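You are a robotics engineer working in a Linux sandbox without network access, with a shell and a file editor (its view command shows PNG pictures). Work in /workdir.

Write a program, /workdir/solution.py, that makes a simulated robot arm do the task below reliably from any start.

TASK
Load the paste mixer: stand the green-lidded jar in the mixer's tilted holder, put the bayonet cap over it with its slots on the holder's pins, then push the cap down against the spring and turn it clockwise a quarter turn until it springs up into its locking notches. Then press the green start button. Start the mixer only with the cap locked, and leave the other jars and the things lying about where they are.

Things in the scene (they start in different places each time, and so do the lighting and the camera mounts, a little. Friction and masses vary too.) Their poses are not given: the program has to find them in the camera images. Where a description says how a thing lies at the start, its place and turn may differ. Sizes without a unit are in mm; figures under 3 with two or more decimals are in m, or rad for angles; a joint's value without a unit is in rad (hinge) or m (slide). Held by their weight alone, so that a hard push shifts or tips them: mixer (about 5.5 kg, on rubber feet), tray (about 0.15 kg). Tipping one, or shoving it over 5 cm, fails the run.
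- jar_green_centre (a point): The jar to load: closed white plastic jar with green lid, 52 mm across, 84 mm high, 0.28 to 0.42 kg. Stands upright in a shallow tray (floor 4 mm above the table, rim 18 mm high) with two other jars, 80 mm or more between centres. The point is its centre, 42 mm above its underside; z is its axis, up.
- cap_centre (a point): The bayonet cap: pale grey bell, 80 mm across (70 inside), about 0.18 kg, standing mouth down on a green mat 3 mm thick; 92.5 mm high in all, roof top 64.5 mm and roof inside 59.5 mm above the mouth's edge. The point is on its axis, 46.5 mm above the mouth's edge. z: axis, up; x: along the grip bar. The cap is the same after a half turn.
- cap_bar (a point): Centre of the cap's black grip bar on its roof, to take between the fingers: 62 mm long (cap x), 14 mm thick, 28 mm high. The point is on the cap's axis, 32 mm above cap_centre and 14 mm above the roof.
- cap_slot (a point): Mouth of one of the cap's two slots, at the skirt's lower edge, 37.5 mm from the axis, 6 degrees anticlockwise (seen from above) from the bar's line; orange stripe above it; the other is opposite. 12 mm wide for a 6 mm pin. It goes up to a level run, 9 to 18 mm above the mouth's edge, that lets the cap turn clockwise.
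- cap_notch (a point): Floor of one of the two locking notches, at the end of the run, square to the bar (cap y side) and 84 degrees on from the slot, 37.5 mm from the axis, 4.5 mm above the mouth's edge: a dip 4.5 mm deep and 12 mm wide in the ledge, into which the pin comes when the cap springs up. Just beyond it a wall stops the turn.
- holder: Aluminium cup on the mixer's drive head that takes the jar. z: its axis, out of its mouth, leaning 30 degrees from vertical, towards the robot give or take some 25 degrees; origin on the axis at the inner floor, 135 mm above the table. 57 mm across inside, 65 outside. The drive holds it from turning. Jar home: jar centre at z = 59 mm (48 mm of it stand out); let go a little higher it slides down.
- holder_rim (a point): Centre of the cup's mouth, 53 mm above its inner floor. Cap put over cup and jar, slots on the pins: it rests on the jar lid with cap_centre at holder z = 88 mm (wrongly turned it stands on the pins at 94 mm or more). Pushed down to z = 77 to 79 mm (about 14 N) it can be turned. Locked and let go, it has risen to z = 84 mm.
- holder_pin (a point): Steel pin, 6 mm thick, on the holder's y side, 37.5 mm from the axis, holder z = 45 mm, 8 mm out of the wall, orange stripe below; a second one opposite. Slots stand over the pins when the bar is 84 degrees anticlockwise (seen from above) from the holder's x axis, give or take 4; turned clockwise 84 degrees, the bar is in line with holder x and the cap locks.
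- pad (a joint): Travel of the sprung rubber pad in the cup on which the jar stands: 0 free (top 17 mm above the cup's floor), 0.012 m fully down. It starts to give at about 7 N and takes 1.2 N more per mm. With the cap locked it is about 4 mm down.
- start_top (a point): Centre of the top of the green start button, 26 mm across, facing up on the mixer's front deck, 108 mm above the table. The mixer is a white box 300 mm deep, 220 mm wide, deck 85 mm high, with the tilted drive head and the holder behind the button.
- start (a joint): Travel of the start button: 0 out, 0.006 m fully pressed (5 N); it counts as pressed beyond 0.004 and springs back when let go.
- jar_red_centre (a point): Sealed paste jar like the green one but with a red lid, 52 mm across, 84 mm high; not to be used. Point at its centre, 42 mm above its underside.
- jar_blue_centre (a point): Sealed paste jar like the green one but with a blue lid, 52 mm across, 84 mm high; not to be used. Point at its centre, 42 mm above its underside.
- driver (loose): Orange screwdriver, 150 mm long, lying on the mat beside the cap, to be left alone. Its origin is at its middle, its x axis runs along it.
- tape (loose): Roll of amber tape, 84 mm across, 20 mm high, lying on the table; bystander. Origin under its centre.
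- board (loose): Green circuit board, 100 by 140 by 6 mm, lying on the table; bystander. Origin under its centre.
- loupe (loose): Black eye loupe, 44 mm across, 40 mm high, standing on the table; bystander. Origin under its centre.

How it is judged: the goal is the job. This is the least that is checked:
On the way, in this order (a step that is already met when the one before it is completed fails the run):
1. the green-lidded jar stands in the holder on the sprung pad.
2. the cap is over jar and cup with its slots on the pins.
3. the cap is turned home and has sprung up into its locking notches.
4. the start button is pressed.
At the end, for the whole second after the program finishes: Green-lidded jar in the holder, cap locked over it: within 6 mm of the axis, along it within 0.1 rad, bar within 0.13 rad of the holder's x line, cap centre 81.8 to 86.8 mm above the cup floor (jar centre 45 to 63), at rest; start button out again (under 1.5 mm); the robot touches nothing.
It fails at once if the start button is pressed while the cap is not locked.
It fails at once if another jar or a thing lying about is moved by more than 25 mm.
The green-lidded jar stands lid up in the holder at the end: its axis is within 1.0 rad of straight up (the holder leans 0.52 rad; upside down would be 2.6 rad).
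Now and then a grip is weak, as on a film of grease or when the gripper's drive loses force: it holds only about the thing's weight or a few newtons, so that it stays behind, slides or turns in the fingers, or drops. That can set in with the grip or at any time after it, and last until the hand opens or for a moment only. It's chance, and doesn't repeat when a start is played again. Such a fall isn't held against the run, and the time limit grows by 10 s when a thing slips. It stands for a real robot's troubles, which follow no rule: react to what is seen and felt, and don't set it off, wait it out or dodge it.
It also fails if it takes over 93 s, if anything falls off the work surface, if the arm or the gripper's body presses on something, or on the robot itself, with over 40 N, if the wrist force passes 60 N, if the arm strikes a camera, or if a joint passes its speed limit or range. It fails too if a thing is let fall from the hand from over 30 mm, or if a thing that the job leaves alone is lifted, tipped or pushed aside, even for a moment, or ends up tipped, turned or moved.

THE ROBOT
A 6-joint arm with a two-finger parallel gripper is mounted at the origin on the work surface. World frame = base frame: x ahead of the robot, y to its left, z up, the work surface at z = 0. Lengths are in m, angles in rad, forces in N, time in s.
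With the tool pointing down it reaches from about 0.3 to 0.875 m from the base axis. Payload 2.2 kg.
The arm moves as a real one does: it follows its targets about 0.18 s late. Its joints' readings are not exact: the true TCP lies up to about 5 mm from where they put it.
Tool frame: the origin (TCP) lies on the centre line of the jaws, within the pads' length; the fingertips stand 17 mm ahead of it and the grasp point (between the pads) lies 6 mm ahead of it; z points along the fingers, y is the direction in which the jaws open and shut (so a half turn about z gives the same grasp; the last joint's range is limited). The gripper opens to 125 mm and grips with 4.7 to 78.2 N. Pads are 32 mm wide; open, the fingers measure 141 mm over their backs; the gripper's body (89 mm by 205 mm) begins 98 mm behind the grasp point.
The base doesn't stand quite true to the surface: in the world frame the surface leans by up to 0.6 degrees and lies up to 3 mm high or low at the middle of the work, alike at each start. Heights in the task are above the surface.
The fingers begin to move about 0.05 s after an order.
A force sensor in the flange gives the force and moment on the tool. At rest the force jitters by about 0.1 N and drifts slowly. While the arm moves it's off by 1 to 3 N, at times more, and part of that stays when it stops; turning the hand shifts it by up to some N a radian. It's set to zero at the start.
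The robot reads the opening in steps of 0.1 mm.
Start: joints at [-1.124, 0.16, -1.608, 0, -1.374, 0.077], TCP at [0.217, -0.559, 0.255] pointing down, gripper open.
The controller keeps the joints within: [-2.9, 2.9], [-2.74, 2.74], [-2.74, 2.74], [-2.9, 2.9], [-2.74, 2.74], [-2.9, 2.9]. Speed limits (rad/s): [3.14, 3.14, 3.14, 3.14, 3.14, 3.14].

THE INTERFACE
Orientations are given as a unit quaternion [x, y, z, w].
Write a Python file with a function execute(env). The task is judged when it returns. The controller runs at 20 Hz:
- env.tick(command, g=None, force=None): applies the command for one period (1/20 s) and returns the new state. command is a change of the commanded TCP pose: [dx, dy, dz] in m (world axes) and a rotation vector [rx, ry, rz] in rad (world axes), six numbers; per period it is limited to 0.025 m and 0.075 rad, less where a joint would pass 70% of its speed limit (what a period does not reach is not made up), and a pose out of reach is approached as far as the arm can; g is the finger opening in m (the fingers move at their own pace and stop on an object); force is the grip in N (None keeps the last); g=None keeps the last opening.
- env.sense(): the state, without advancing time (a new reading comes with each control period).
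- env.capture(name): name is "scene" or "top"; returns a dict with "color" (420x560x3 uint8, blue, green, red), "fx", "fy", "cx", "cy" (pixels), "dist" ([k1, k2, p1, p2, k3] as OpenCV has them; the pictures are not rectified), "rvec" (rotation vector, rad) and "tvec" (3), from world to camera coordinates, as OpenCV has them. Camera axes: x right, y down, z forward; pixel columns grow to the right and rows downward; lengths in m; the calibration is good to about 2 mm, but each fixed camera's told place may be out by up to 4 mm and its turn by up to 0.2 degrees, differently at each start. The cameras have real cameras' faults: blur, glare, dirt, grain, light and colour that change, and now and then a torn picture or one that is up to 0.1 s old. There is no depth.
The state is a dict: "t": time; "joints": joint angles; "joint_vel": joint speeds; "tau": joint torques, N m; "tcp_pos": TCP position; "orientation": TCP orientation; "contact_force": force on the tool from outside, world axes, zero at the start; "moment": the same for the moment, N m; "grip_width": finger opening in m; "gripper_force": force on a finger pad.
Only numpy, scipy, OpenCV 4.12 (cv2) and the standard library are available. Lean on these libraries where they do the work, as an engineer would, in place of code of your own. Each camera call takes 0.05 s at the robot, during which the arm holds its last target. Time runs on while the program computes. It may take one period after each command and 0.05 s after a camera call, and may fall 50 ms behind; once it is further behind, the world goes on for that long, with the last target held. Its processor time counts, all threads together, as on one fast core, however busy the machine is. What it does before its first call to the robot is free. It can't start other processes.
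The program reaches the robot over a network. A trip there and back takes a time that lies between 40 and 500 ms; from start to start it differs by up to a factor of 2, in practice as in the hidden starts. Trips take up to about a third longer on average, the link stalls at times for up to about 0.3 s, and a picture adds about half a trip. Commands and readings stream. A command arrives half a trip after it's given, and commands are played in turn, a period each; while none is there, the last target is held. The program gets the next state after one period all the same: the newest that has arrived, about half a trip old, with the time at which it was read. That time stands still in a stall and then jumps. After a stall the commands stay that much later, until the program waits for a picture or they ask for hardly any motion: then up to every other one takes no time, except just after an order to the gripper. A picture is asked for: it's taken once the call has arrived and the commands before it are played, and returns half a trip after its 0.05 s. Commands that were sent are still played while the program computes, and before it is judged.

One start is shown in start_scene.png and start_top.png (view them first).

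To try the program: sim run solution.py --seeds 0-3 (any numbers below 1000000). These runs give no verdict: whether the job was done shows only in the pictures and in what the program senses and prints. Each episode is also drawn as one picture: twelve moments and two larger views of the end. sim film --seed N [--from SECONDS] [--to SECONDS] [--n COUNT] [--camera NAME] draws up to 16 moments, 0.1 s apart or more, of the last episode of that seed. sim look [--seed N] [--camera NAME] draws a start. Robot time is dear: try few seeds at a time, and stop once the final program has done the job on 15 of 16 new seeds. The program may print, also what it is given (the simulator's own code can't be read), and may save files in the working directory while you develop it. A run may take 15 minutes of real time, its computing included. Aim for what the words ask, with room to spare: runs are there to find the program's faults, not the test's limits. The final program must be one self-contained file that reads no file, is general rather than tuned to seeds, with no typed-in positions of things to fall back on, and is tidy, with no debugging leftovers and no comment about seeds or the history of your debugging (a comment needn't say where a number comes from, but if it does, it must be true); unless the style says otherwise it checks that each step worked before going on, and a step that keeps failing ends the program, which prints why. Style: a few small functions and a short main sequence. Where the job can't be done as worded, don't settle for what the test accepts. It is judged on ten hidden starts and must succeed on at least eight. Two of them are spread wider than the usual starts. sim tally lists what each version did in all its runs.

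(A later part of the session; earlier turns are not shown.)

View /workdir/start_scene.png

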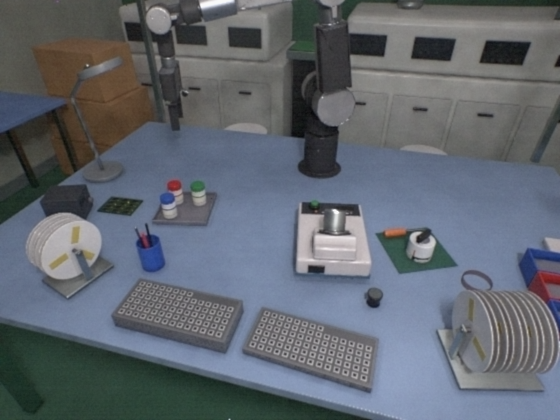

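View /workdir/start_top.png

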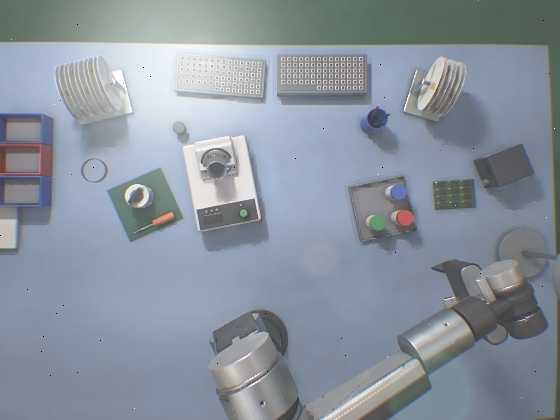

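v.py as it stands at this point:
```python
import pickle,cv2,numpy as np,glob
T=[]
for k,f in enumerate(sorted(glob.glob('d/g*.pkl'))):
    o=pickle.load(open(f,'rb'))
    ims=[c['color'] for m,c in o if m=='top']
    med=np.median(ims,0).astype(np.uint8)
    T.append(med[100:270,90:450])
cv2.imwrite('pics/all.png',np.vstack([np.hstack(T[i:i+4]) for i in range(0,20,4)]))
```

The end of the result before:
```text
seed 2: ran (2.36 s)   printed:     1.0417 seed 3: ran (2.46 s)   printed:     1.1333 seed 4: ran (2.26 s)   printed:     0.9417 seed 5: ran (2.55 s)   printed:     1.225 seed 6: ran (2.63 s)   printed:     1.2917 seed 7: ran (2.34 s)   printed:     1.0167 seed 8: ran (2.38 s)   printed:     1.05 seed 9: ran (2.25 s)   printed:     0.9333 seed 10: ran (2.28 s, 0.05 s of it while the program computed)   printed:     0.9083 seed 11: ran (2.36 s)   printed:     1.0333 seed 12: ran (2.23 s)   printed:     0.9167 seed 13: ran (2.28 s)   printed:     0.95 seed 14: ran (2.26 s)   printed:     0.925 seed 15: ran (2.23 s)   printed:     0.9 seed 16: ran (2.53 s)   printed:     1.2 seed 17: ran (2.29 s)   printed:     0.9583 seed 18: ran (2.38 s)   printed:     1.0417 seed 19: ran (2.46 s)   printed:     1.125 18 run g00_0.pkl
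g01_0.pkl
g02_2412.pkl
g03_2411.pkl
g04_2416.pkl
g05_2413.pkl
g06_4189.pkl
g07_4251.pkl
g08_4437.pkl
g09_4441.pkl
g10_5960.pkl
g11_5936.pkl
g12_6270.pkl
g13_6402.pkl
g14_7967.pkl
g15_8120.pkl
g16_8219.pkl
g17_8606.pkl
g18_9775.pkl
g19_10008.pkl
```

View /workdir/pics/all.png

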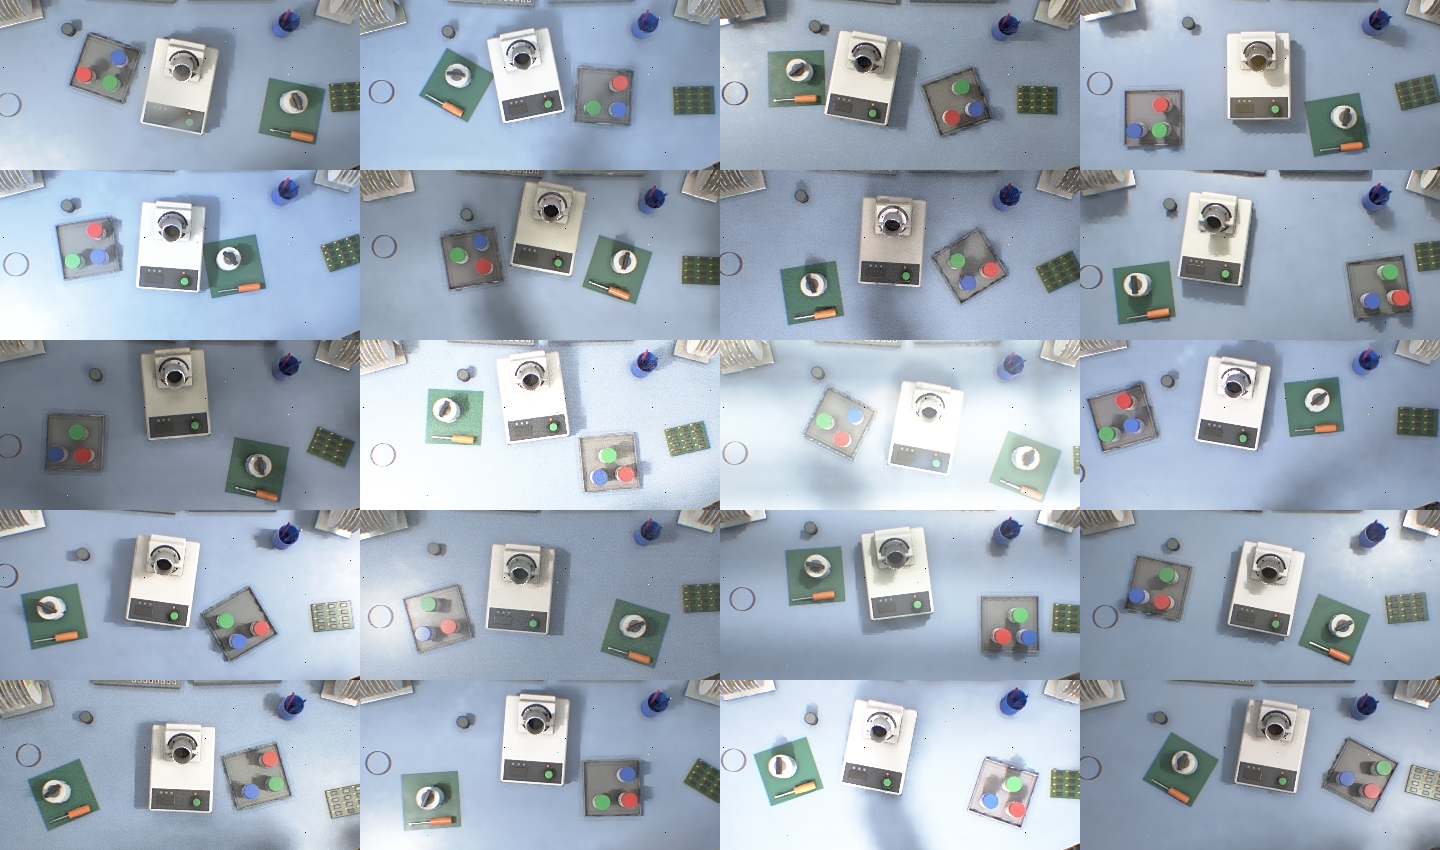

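```bash
cd /workdir; cat > u.py <<'E'
import pickle,cv2,numpy as np,glob
def load(k):
    f=sorted(glob.glob('d/g*.pkl'))[k]
    o=pickle.load(open(f,'rb')); r={}
    for n in('top','scene'):
        cs=[c for m,c in o if m==n]
        r[n]=cs
    return r
def med(cs): return np.median([c['color'] for c in cs],0).astype(np.uint8)
def proj(c,P):
    K=np.array([[c['fx'],0,c['cx']],[0,c['fy'],c['cy']],[0,0,1]])
    return cv2.projectPoints(np.asarray(P,float).reshape(-1,3),c['rvec'],c['tvec'],K,c['dist'])[0].reshape(-1,2)
def ortho(c,im,x0,x1,y0,y1,z,res):
    X,Y=np.meshgrid(np.arange(x1,x0,-res),np.arange(y1,y0,-res),indexing='ij')
    uv=proj(c,np.stack([X,Y,0*X+z],-1)).reshape(*X.shape,2).astype(np.float32)
    return cv2.remap(im,uv[...,0],uv[...,1],cv2.INTER_CUBIC)
E
cat > v.py <<'E'
from u import *
T=[];S=[]
for k in (1,3,5,10):
    r=load(k)
    T.append(ortho(r['top'][0],med(r['top']),.35,.8,-.15,.25,.085,.0008))
    p=proj(r['scene'][0],[.55,.05,.1])[0].astype(int)
    S.append(cv2.resize(med(r['scene'])[p[1]-55:p[1]+55,p[0]-60:p[0]+60],None,fx=6,fy=6,interpolation=cv2.INTER_CUBIC))
cv2.imwrite('pics/a.png',np.vstack([np.hstack(T[:2]),np.hstack(T[2:])]))
cv2.imwrite('pics/b.png',np.vstack([np.hstack(S[:2]),np.hstack(S[2:])]))
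E
python3 v.py
```

View /workdir/pics/a.png

View /workdir/pics/b.png

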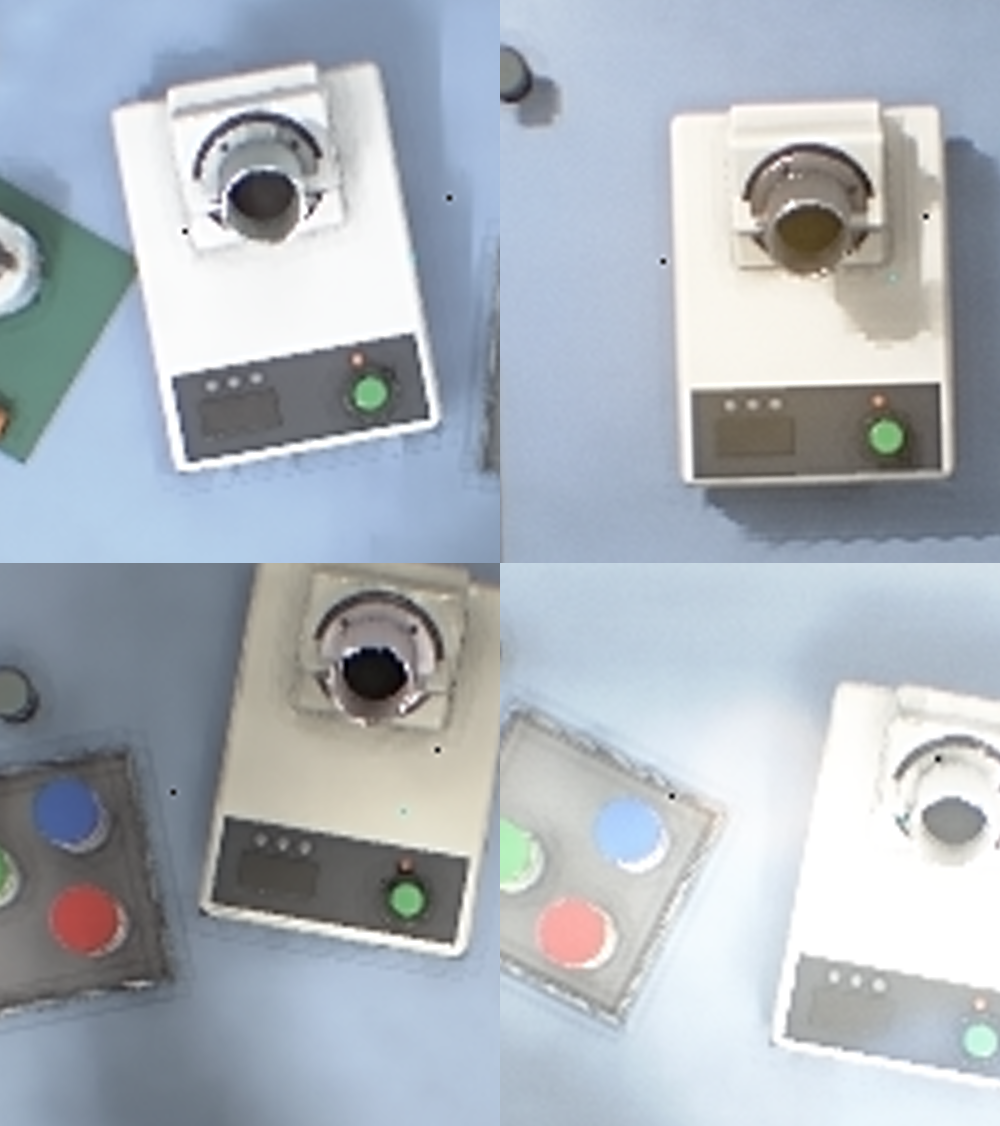

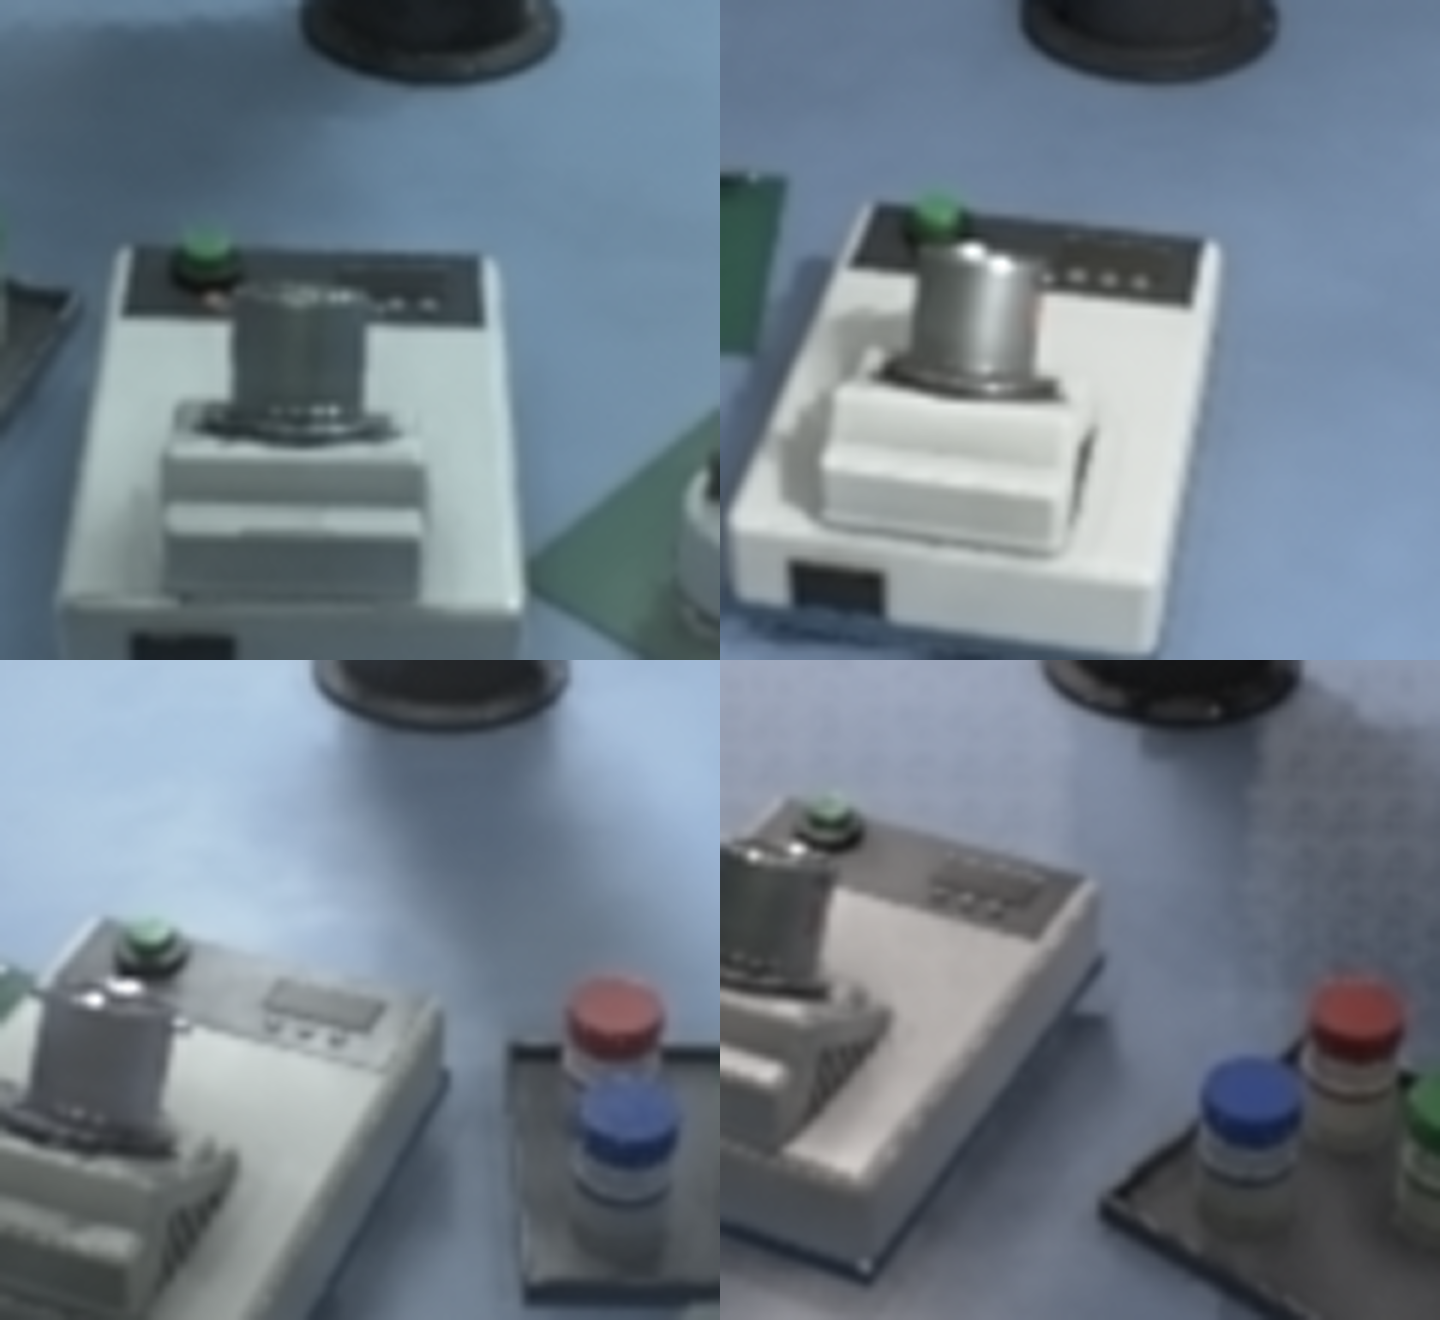

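```bash
cd /workdir; cat > v.py <<'E'
from u import *
P=[(293,102),(458-360,75),(800-720,70),(1345-1080,117),(229,258-170),(624-360,260-170),(813-720,285-170),(1137-1080,285-170),(258,465-340),(446-360,408-340),(1025-720,458-340),(1317-1080,399-340),(51,607-510),(632-360,625-510),(817-720,566-510),(1342-1080,626-510),(55,795-680),(428-360,797-680),(782-720,766-680),(1184-1080,762-680)]
T=[]
for k,(x,y) in enumerate(P):
    r=load(k); im=med(r['top']); x+=90;y+=100
    T.append(cv2.resize(im[y-22:y+22,x-22:x+22],None,fx=6,fy=6,interpolation=cv2.INTER_CUBIC))
cv2.imwrite('pics/a.png',np.vstack([np.hstack(T[i:i+5]) for i in range(0,20,5)]))
E
python3 v.py
```

View /workdir/pics/a.png

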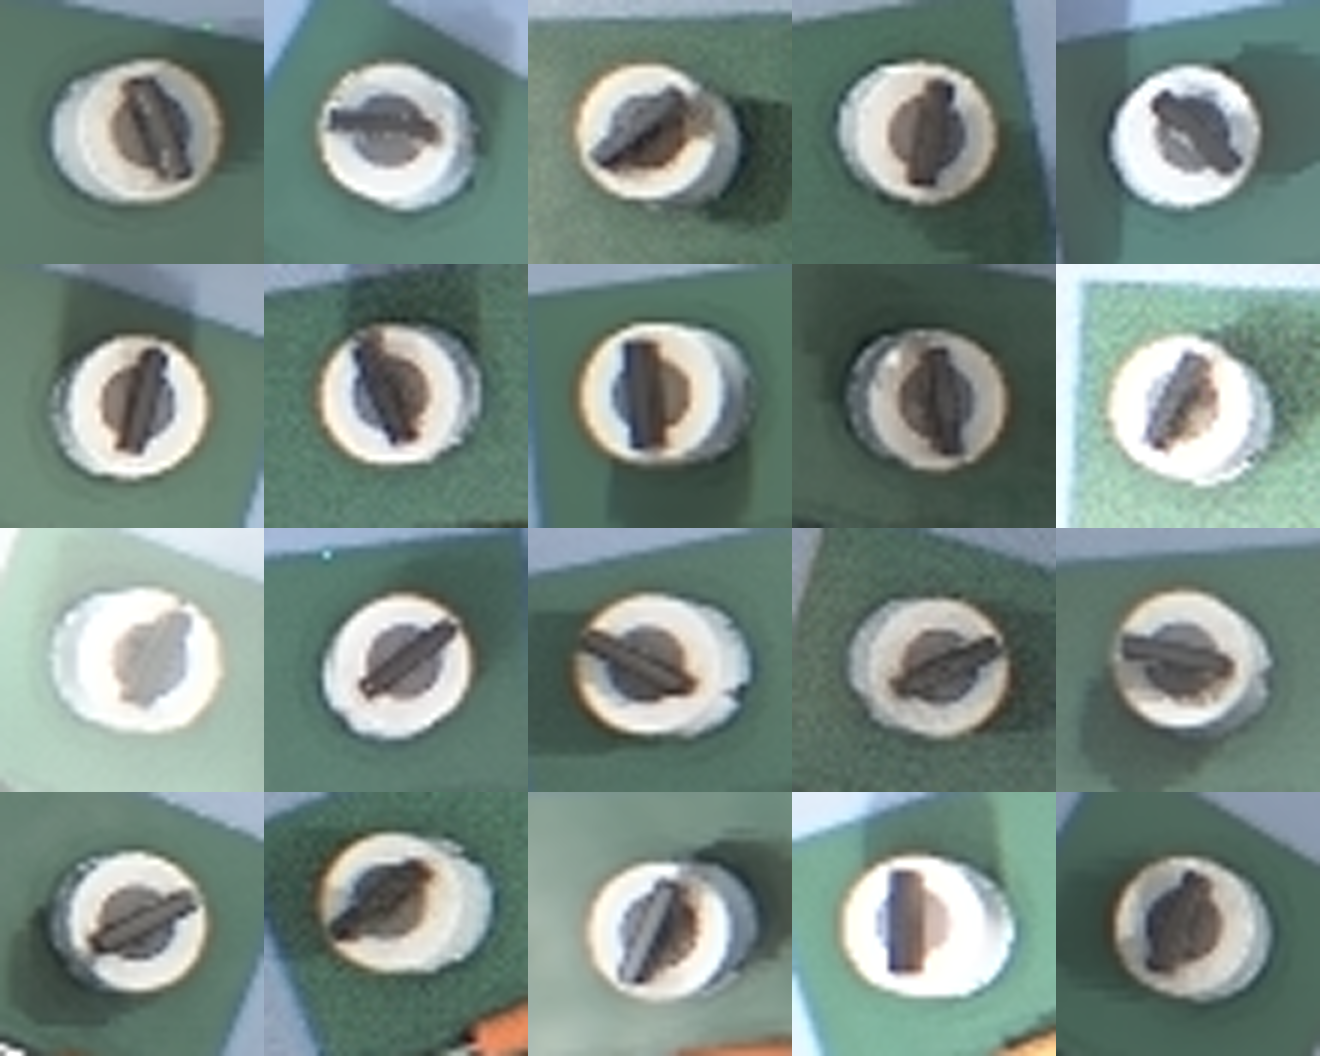

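```bash
cd /workdir; cat > per.py <<'E'
import cv2, numpy as np
from scipy.optimize import least_squares
from scipy.spatial.transform import Rotation as Rot
from scipy.special import expit
UP=np.array([0,0,1.])
def yaw_matrix(a): return Rot.from_euler('z',a).as_matrix()
class View:
    def __init__(s,shots):
        c=shots[0]
        s.image=np.median([cv2.medianBlur(c['color'],1) for c in shots],0).astype(np.float32)
        s.K=np.array([[c['fx'],0,c['cx']],[0,c['fy'],c['cy']],[0,0,1]]); s.rvec,s.tvec,s.dist=c['rvec'],c['tvec'],c['dist']
    def project(s,P):
        P=np.asarray(P,float)
        return cv2.projectPoints(P.reshape(-1,3),s.rvec,s.tvec,s.K,s.dist)[0].reshape(P.shape[:-1]+(2,))
def disc(r,z,x=0,y=0,n=20):
    a=np.arange(n)*2*np.pi/n
    r=r*(1+np.pi**2/3/n**2)
    return np.c_[x+r*np.cos(a),y+r*np.sin(a),np.full(n,z)]
def cylinder(r,z0,z1,x=0,y=0): return np.r_[disc(r,z0,x,y),disc(r,z1,x,y)]
def box(x0,x1,y0,y1,z0,z1): return np.array([(x,y,z) for x in(x0,x1) for y in(y0,y1) for z in(z0,z1)])
def inside(uv,px):
    h=uv[cv2.convexHull(uv.astype(np.float32),returnPoints=False)[:,0]]
    e=np.roll(h,-1,0)-h; n=np.c_[-e[:,1],e[:,0]]/(np.linalg.norm(e,axis=1)[:,None]+1e-9)
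    return (px@n.T-(h*n).sum(1)).min(1)
def fit(view,model,p0,scale,margin=3,soft=.35,nfev=15):
    uv=view.project(np.vstack(model(p0)))
    lo=np.maximum(uv.min(0)-margin,0).astype(int); hi=np.minimum(uv.max(0)+margin+1,view.image.shape[1::-1]).astype(int)
    px=np.mgrid[lo[0]:hi[0],lo[1]:hi[1]].reshape(2,-1).T
    px=px[inside(uv,px)>-margin]
    obs=view.image[px[:,1],px[:,0]]
    def res(p):
        L=[np.ones(len(px))]
        for part in model(p):
            a=expit(inside(view.project(part),px)/soft)
            L=[l*(1-a) for l in L]+[a]
        A=np.array(L).T
        return (A@np.linalg.lstsq(A,obs,rcond=1e-4)[0]-obs).ravel()
    p0=np.array(p0,float);scale=np.array(scale,float)
    r=least_squares(lambda d:res(p0+(d-1)*scale),np.ones(len(p0)),diff_step=.05,max_nfev=nfev,ftol=1e-3,loss='soft_l1',f_scale=15)
    return p0+(r.x-1)*scale,1-np.mean(r.fun**2)/obs.var(0).mean()
def place(parts,p): 
    R=yaw_matrix(p[2]); return [q@R.T+[p[0],p[1],0] for q in parts]
E
cat > m.py <<'E'
from u import *; from per import *
import time
np.set_printoptions(precision=4,suppress=True,linewidth=150)
G=[];poses=[]
for k in range(20):
    r=load(k); v=View(r['top'])
    o=ortho(r['top'][0],v.image,.2,.9,-.5,.5,.085,.003)[...,1]
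    best=(-1,)
    for a in np.radians(np.arange(-35,36,4)):
        i,j=np.mgrid[-30:31,-42:43]*-.003
        x=-(i*np.cos(a)+j*np.sin(a)); y=i*np.sin(a)-j*np.cos(a)
        T=1-((abs(x)<.035)&(abs(y)<.1)).astype(np.float32)
        M=((x<.041)&(x>-.07)&(abs(y)<.107)).astype(np.float32)
        s=cv2.matchTemplate(o,T,cv2.TM_CCOEFF_NORMED,mask=M); s=np.nan_to_num(s,posinf=0)
        _,m,_,l=cv2.minMaxLoc(s)
        if m>best[0]: best=(m,.9-(l[1]+30)*.003,.5-(l[0]+42)*.003,a+np.pi)
    def model(p):
        return place([box(-p[3],p[3],-p[4],p[4],.085,.0855),cylinder(p[7],.1,.108,p[5],p[6])],p)
    p,q=fit(v,model,[*best[1:],.035,.1,0,.058,.013],[.002,.002,.02]+[.002]*5,margin=1.6,nfev=30)
    print(k,round(best[0],2),p,round(q,2)); poses.append(p)
    X,Y=np.meshgrid(np.arange(-.3,.07,.0005),np.arange(-.13,.13,.0005),indexing='ij')
    # resample in the plane of the cup mouth and the deck
    out=[]
    for mode in (0,1):
        Z=0*X+.085 if mode==0 else .181-(X+.15)*np.tan(np.pi/6)
        P=np.stack([X,Y,Z],-1)@yaw_matrix(p[2]).T+[p[0],p[1],0]
        uv=v.project(P).astype(np.float32); im=cv2.remap(v.image,uv[...,0],uv[...,1],cv2.INTER_CUBIC); out.append(im)
    G.append(np.hstack(out))
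print(np.median(poses,0)); np.save('poses.npy',poses)
cv2.imwrite('pics/a.png',np.mean(G,0))
E
python3 m.py
```

View /workdir/pics/a.png

```text
0 0.92 [ 0.4448 -0.0107  2.9462  0.0358  0.0999  0.0078  0.0541  0.0121] 0.79
1 0.93 [0.4822 0.0096 3.3201 0.0353 0.0994 0.0073 0.0548 0.0114] 0.92
2 0.91 [0.4725 0.1131 2.9771 0.036  0.0998 0.007  0.0534 0.0115] 0.88
3 0.91 [ 0.4549 -0.0035  3.1683  0.0368  0.1003  0.0057  0.0544  0.0116] 0.85
4 0.9 [0.463  0.011  3.0528 0.0352 0.0992 0.0071 0.054  0.0117] 0.86
5 0.91 [ 0.5466 -0.0208  2.9695  0.0358  0.1002  0.0076  0.0566  0.0113] 0.89
6 0.93 [ 0.4947 -0.0014  3.0949  0.036   0.0997  0.0078  0.0555  0.012 ] 0.88
7 0.9 [0.4911 0.1602 3.032  0.0373 0.0997 0.004  0.0548 0.0117] 0.8
8 0.93 [ 0.5488 -0.0319  3.2534  0.0357  0.1001  0.0076  0.0559  0.0121] 0.91
9 0.88 [ 0.5502 -0.0168  3.2496  0.0348  0.0987  0.0067  0.0543  0.0118] 0.81
10 0.91 [ 0.4356 -0.0795  2.9544  0.0347  0.099   0.0072  0.0561  0.0124] 0.82
11 0.94 [0.4954 0.0758 2.9985 0.0355 0.0996 0.0076 0.0552 0.0115] 0.91
12 0.94 [0.4942 0.0444 3.0107 0.0357 0.0995 0.0062 0.0563 0.0119] 0.9
13 0.9 [0.463  0.0568 3.0459 0.0358 0.0997 0.0069 0.0537 0.0114] 0.8
14 0.92 [ 0.494  -0.0337  3.2852  0.0361  0.0995  0.0055  0.0556  0.0119] 0.87
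15 0.92 [ 0.4553 -0.0075  2.9577  0.0364  0.0997  0.0048  0.0556  0.0116] 0.83
16 0.94 [ 0.4431 -0.0132  3.0777  0.0357  0.0996  0.0068  0.0559  0.0115] 0.9
17 0.93 [0.5146 0.0217 3.0881 0.0355 0.0996 0.0071 0.0542 0.012 ] 0.93
18 0.91 [0.4845 0.0857 2.9729 0.0352 0.0989 0.0067 0.0541 0.0116] 0.83
19 0.92 [ 0.5196 -0.0549  2.9676  0.0357  0.0992  0.0063  0.0564  0.0114] 0.84
[ 0.4878 -0.0024  3.0389  0.0357  0.0996  0.0069  0.055   0.0116]
[ WARN:0@70.549] global loadsave.cpp:1063 imwrite_ Unsupported depth image for selected encoder is fallbacked to CV_8U.
```

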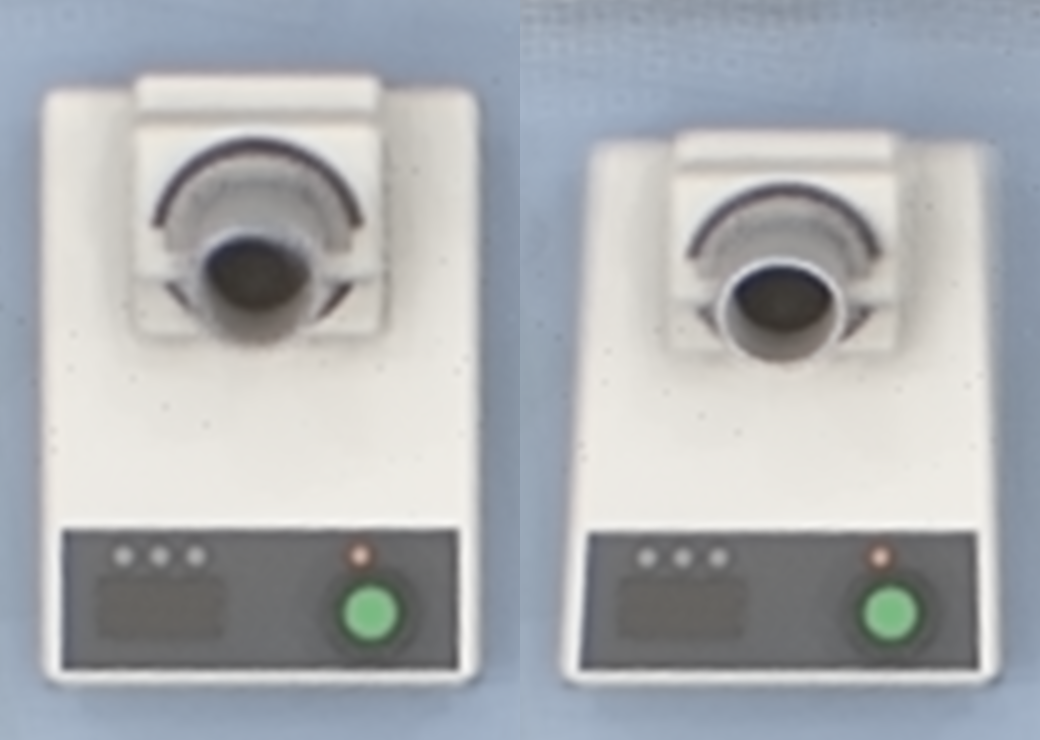

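```bash
cd /workdir; cat >> per.py <<'E'
STEP=.003
X0,X1,Y0,Y1=.12,.95,-.65,.65
def plan(view,z):
    x,y=np.meshgrid(np.arange(X0,X1,3*STEP),np.arange(Y0,Y1,3*STEP),indexing='ij')
    uv=view.project(np.dstack([x,y,np.full_like(x,z)])).astype(np.float32)
    uv=cv2.resize(uv,None,fx=3,fy=3)[1:-1,1:-1]
    return cv2.remap(view.image,uv,None,cv2.INTER_LINEAR)
def grid(r,a=0):
    n=round(r/STEP); i,j=np.mgrid[-n:n+1,-n:n+1]*STEP
    return i*np.cos(a)+j*np.sin(a),j*np.cos(a)-i*np.sin(a)
def match(im,T,M):
    s=cv2.matchTemplate(im,T.astype(np.float32),cv2.TM_CCOEFF_NORMED,mask=M.astype(np.float32))
    return np.pad(np.nan_to_num(s,posinf=0,neginf=0),T.shape[0]//2)
def peak(s):
    i=np.unravel_index(s.argmax(),s.shape); return s[i],X0+i[0]*STEP,Y0+i[1]*STEP
def tint(im,c): return im[...,c]-np.delete(im,c,-1).max(-1)
E
cat > m.py <<'E'
from u import *; from per import *
import time
np.set_printoptions(precision=4,suppress=True,linewidth=150)
T=[]
for k in range(20):
    r=load(k); v=View(r['top']); t=time.process_time()
    o=plan(v,.088); x,y=grid(.036); d=np.hypot(x,y); out=[]
    for c in (1,2,0):
        ti=tint(o,c); s=match(ti,d<.026,d<.036)
        con=cv2.filter2D(ti,-1,(d<.022)/(d<.022).sum()-((d>.028)&(d<.036))/((d>.028)&(d<.036)).sum())
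        s=s*(con>12)
        m,a,b=peak(s); s2=s.copy(); i=np.unravel_index(s.argmax(),s.shape); s2[max(i[0]-12,0):i[0]+12,max(i[1]-12,0):i[1]+12]=0
        p,q=fit(v,lambda p:place([cylinder(.026,.004,.072),cylinder(.026,.072,.088)],[*p,0]),[a,b],[.002,.002])
        print(k,c,'%.2f %.2f con %.0f'%(m,s2.max(),con[i]),p,p-[a,b],round(q,2),end=' | ')
    print()
    o=plan(v,.0675); x,y=grid(.05); d=np.hypot(x,y)
    s=match(o[...,2].copy(),(d>.021)&(d<.04),d<.05)
    ring=(d>.04)
    x,y=grid(.075); d=np.hypot(x,y); ring=(d>.05)&(d<.075)
    gr=cv2.filter2D((tint(o,1)>4).astype(np.float32),-1,ring/ring.sum())
    m,a,b=peak(s); i=np.unravel_index(s.argmax(),s.shape); s2=s.copy();s2[max(i[0]-12,0):i[0]+12,max(i[1]-12,0):i[1]+12]=0
    def model(p): return place([cylinder(.04,.003,.0675),disc(.04,.0675),disc(p[3],.068),box(-.031,.031,-.007,.007,.0675,.0955)],p)
    p,q=max((fit(v,model,[a,b,y,.021],[.002,.002,.1,.002],nfev=1) for y in np.arange(0,np.pi,np.pi/8)),key=lambda r:r[1])
    p,q=fit(v,model,p,[.002,.002,.1,.002])
    print('    cap %.2f %.2f gr %.2f'%(m,s2.max(),gr[i]),p,p[:2]-[a,b],round(q,2),time.process_time()-t)
    c=v.project([[p[0],p[1],.06]])[0].astype(int)
    im=cv2.resize(v.image[c[1]-22:c[1]+22,c[0]-22:c[0]+22].astype(np.uint8),None,fx=6,fy=6,interpolation=cv2.INTER_CUBIC)
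    for part in model(p): cv2.polylines(im,[cv2.convexHull(((v.project(part)-c+22.5)*6).astype(np.int32))],True,(0,0,255),1)
    T.append(im)
cv2.imwrite('pics/a.png',np.vstack([np.hstack(T[i:i+5]) for i in range(0,20,5)]))
E
OMP_NUM_THREADS=1 OPENBLAS_NUM_THREADS=1 python3 m.py
```

View /workdir/pics/a.png

```text
0 1 0.89 0.75 con 47 [0.5605 0.2078] [-0.0035  0.0028] 0.44 | 0 2 0.90 0.77 con 100 [0.5901 0.2948] [-0.0009  0.0028] 0.6 | 0 0 0.90 0.67 con 60 [0.649  0.1812] [0.001  0.0062] 0.63 | 
    cap 0.60 0.35 gr 0.81 [ 0.4952 -0.4251  0.3762  0.0221] [ 0.0002 -0.0001] 0.77 1.2769147229999998
1 1 0.90 0.82 con 42 [ 0.4713 -0.1993] [0.0003 0.0007] 0.53 | 1 2 0.90 0.85 con 82 [ 0.5535 -0.2942] [ 0.0015 -0.0012] 0.79 | 1 0 0.90 0.71 con 58 [ 0.4625 -0.2889] [ 0.0005 -0.0019] 0.82 | 
    cap 0.75 0.45 gr 0.77 [0.5946 0.2698 1.4167 0.0221] [ 0.0006 -0.0012] 0.85 1.1879598470000001
2 1 0.90 0.65 con 45 [ 0.5548 -0.2449] [0.0028 0.0001] 0.57 | 2 2 0.91 0.70 con 77 [ 0.4474 -0.213 ] [ 0.0004 -0.001 ] 0.75 | 2 0 0.90 0.71 con 52 [ 0.4795 -0.2942] [ 0.0025 -0.0012] 0.73 | 
    cap 0.72 0.37 gr 0.86 [0.603  0.3231 2.2595 0.0218] [ 0.     -0.0019] 0.74 1.2032910110000001
3 1 0.89 0.71 con 56 [0.3738 0.339 ] [0.0018 0.005 ] 0.54 | 3 2 0.89 0.75 con 91 [0.4562 0.3334] [-0.0028 -0.0006] 0.47 | 3 0 0.88 0.69 con 52 [0.3717 0.4203] [0.0057 0.0023] 0.37 | 
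    cap 0.66 0.39 gr 0.82 [ 0.43   -0.3016 -0.1319  0.0224] [0.001  0.0004] 0.79 1.2373660720000004
4 1 0.89 0.67 con 46 [0.5256 0.3366] [0.0006 0.0026] 0.42 | 4 2 0.90 0.73 con 97 [0.6312 0.2632] [0.0012 0.0042] 0.5 | 4 0 0.91 0.65 con 45 [0.5387 0.2499] [-0.0013  0.0029] 0.48 | 
    cap 0.74 0.39 gr 0.72 [ 0.5288 -0.2002  0.8491  0.0226] [ 0.0008 -0.0002] 0.82 1.2439905549999999
5 1 0.89 0.62 con 46 [0.5529 0.2763] [-0.0021  0.0023] 0.59 | 5 2 0.89 0.82 con 74 [0.5151 0.1848] [-0.0009  0.0038] 0.75 | 5 0 0.90 0.71 con 43 [0.6021 0.2012] [0.0021 0.0052] 0.71 | 
    cap 0.77 0.48 gr 0.84 [ 0.5387 -0.3066  2.912   0.0215] [-0.0013  0.0014] 0.87 1.1941299360000004
6 1 0.90 0.81 con 46 [ 0.5353 -0.2307] [-0.0017 -0.0007] 0.34 | 6 2 0.90 0.85 con 89 [ 0.5063 -0.3457] [-0.0037 -0.0017] 0.61 | 6 0 0.89 0.74 con 57 [ 0.4673 -0.2704] [ 0.0053 -0.0044] 0.37 | 
    cap 0.76 0.37 gr 0.92 [0.4506 0.2657 0.3874 0.0216] [0.0006 0.0007] 0.86 1.2480843400000001
7 1 0.90 0.67 con 52 [ 0.5061 -0.4465] [ 0.0021 -0.0035] 0.55 | 7 2 0.89 0.68 con 99 [ 0.4194 -0.4811] [-0.0006 -0.0021] 0.74 | 7 0 0.90 0.67 con 60 [ 0.4068 -0.3899] [ 0.0018 -0.0039] 0.61 | 
    cap 0.75 0.42 gr 0.78 [0.4376 0.4139 0.1454 0.0218] [-0.0004 -0.0011] 0.88 1.1806642650000008
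8 1 0.90 0.51 con 36 [0.517  0.3136] [0.001  0.0006] 0.66 | 8 2 0.90 0.82 con 64 [0.4387 0.29  ] [0.0007 0.001 ] 0.81 | 8 0 0.88 0.66 con 31 [0.4389 0.3824] [0.0009 0.0034] 0.68 | 
    cap 0.79 0.36 gr 0.97 [ 0.416  -0.3164  0.1764  0.0218] [-0.001   0.0006] 0.89 1.261798249
9 1 0.91 0.58 con 62 [ 0.4482 -0.2593] [0.0012 0.0007] 0.62 | 9 2 0.89 0.66 con 75 [ 0.3783 -0.3179] [-0.0057 -0.0039] 0.42 | 9 0 0.89 0.65 con 64 [ 0.3733 -0.2269] [-0.0017 -0.0029] 0.45 | 
    cap 0.71 0.32 gr 0.78 [0.6223 0.3037 2.6641 0.02  ] [-0.0017 -0.0003] 0.77 1.2225920250000009
10 1 0.90 0.78 con 39 [0.5689 0.2556] [-0.0011  0.0026] 0.72 | 10 2 0.91 0.81 con 61 [0.5047 0.1939] [0.0007 0.0009] 0.8 | 10 0 0.90 0.69 con 34 [0.5857 0.1503] [-0.0023  0.0023] 0.76 | 
    cap 0.75 0.36 gr 0.89 [ 0.435  -0.4489  2.6738  0.0205] [-0.      0.0001] 0.89 1.226492369999999
11 1 0.88 0.80 con 50 [0.4822 0.4868] [-0.0038  0.0028] 0.35 | 11 2 0.88 0.83 con 95 [0.5984 0.4358] [0.0014 0.0058] 0.57 | 11 0 0.90 0.66 con 66 [0.5135 0.4037] [-0.0025  0.0037] 0.6 | 
    cap 0.78 0.39 gr 0.95 [ 0.6229 -0.235   2.2385  0.0217] [ 0.0019 -0.002 ] 0.9 1.252100049000001
12 1 0.89 0.78 con 54 [ 0.4649 -0.1801] [-0.0001  0.0049] 0.56 | 12 2 0.89 0.83 con 87 [ 0.4387 -0.3101] [-0.0023 -0.0051] 0.53 | 12 0 0.90 0.65 con 68 [ 0.3928 -0.2331] [-0.0032 -0.0031] 0.69 | 
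    cap 0.67 0.38 gr 0.83 [0.5075 0.4179 1.1488 0.0219] [0.0005 0.0029] 0.84 1.2591703589999987
13 1 0.88 0.68 con 29 [0.5216 0.3491] [-0.0004 -0.0119] 0.62 | 13 2 0.90 0.68 con 53 [0.4469 0.2974] [0.0029 0.0024] 0.57 | 13 0 0.84 0.67 con 27 [0.4179 0.3699] [-0.0021 -0.0001] 0.37 | 
    cap 0.74 0.41 gr 0.96 [ 0.4383 -0.3452  1.9608  0.0221] [ 0.0003 -0.0012] 0.88 1.2313924309999997
14 1 0.90 0.79 con 58 [ 0.4715 -0.4425] [ 0.0035 -0.0055] 0.43 | 14 2 0.90 0.81 con 98 [ 0.3961 -0.3832] [ 0.0001 -0.0002] 0.64 | 14 0 0.89 0.70 con 57 [ 0.3971 -0.4739] [ 0.0041 -0.0069] 0.56 | 
    cap 0.74 0.35 gr 0.81 [0.6226 0.2618 1.3999 0.0231] [-0.0014 -0.0002] 0.79 1.187525407999999
15 1 0.91 0.81 con 39 [0.6072 0.3167] [0.0042 0.0007] 0.47 | 15 2 0.90 0.86 con 74 [0.5129 0.3305] [0.0029 0.0025] 0.65 | 15 0 0.90 0.62 con 54 [0.5339 0.4191] [0.0029 0.0041] 0.68 | 
    cap 0.81 0.35 gr 0.92 [ 0.4388 -0.2938  2.0496  0.0217] [ 0.0008 -0.0008] 0.89 1.1872605999999983
16 1 0.89 0.72 con 46 [ 0.4949 -0.3323] [0.0029 0.0057] 0.44 | 16 2 0.89 0.82 con 86 [ 0.5778 -0.3255] [ 0.0018 -0.0025] 0.53 | 16 0 0.90 0.67 con 64 [ 0.4683 -0.2512] [0.0003 0.0028] 0.5 | 
    cap 0.64 0.35 gr 0.80 [0.4823 0.425  2.1993 0.0221] [-0.0007  0.001 ] 0.88 1.2773449189999972
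17 1 0.90 0.77 con 51 [ 0.4125 -0.2167] [-0.0015 -0.0017] 0.57 | 17 2 0.90 0.79 con 92 [ 0.4217 -0.3085] [-0.0013 -0.0005] 0.73 | 17 0 0.90 0.67 con 57 [ 0.5108 -0.3014] [ 0.0008 -0.0024] 0.73 | 
    cap 0.73 0.37 gr 0.88 [0.4169 0.3796 2.762  0.0214] [-0.0001  0.0006] 0.74 1.1647542739999999
18 1 0.91 0.64 con 59 [ 0.4729 -0.3978] [-0.0011 -0.0028] 0.43 | 18 2 0.89 0.77 con 92 [ 0.3908 -0.4101] [ 0.0038 -0.0031] 0.48 | 18 0 0.89 0.69 con 52 [ 0.4186 -0.3203] [ 0.0046 -0.0033] 0.46 | 
    cap 0.65 0.37 gr 0.82 [ 0.5161  0.4085 -0.0006  0.0204] [ 0.0001 -0.0005] 0.86 1.2034848989999993
19 1 0.87 0.79 con 40 [ 0.5522 -0.4579] [ 0.0032 -0.0059] 0.37 | 19 2 0.88 0.82 con 61 [ 0.4723 -0.4171] [ 0.0013 -0.0071] 0.51 | 19 0 0.90 0.66 con 48 [ 0.5165 -0.3267] [ 0.0035 -0.0007] 0.45 | 
    cap 0.69 0.38 gr 0.91 [0.5695 0.2344 2.7201 0.0222] [-0.0005 -0.0006] 0.84 1.2012542440000011
```

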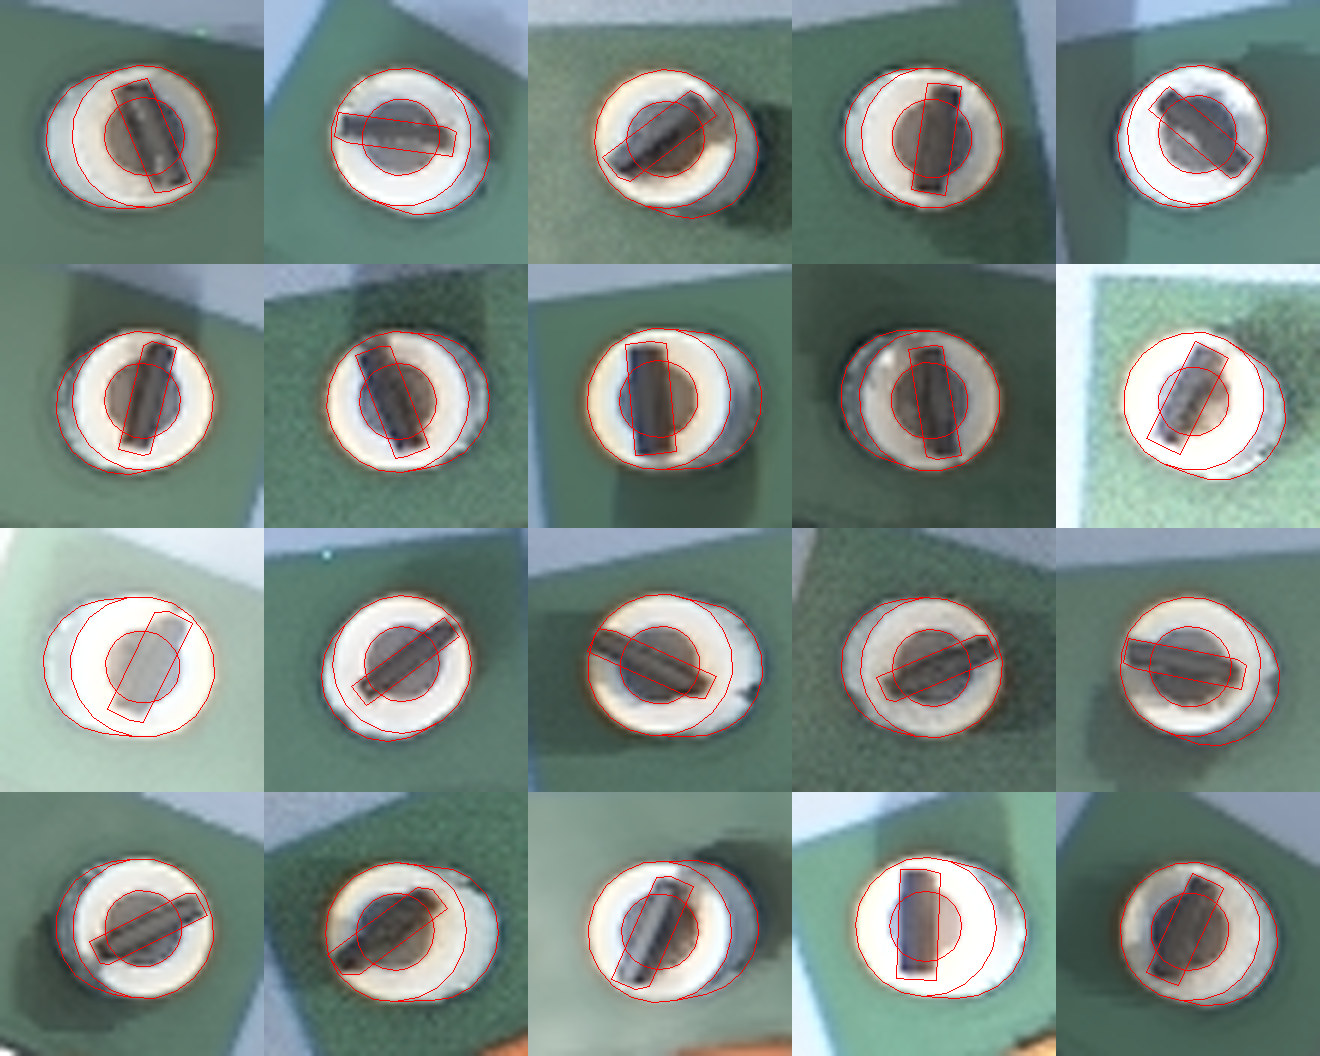

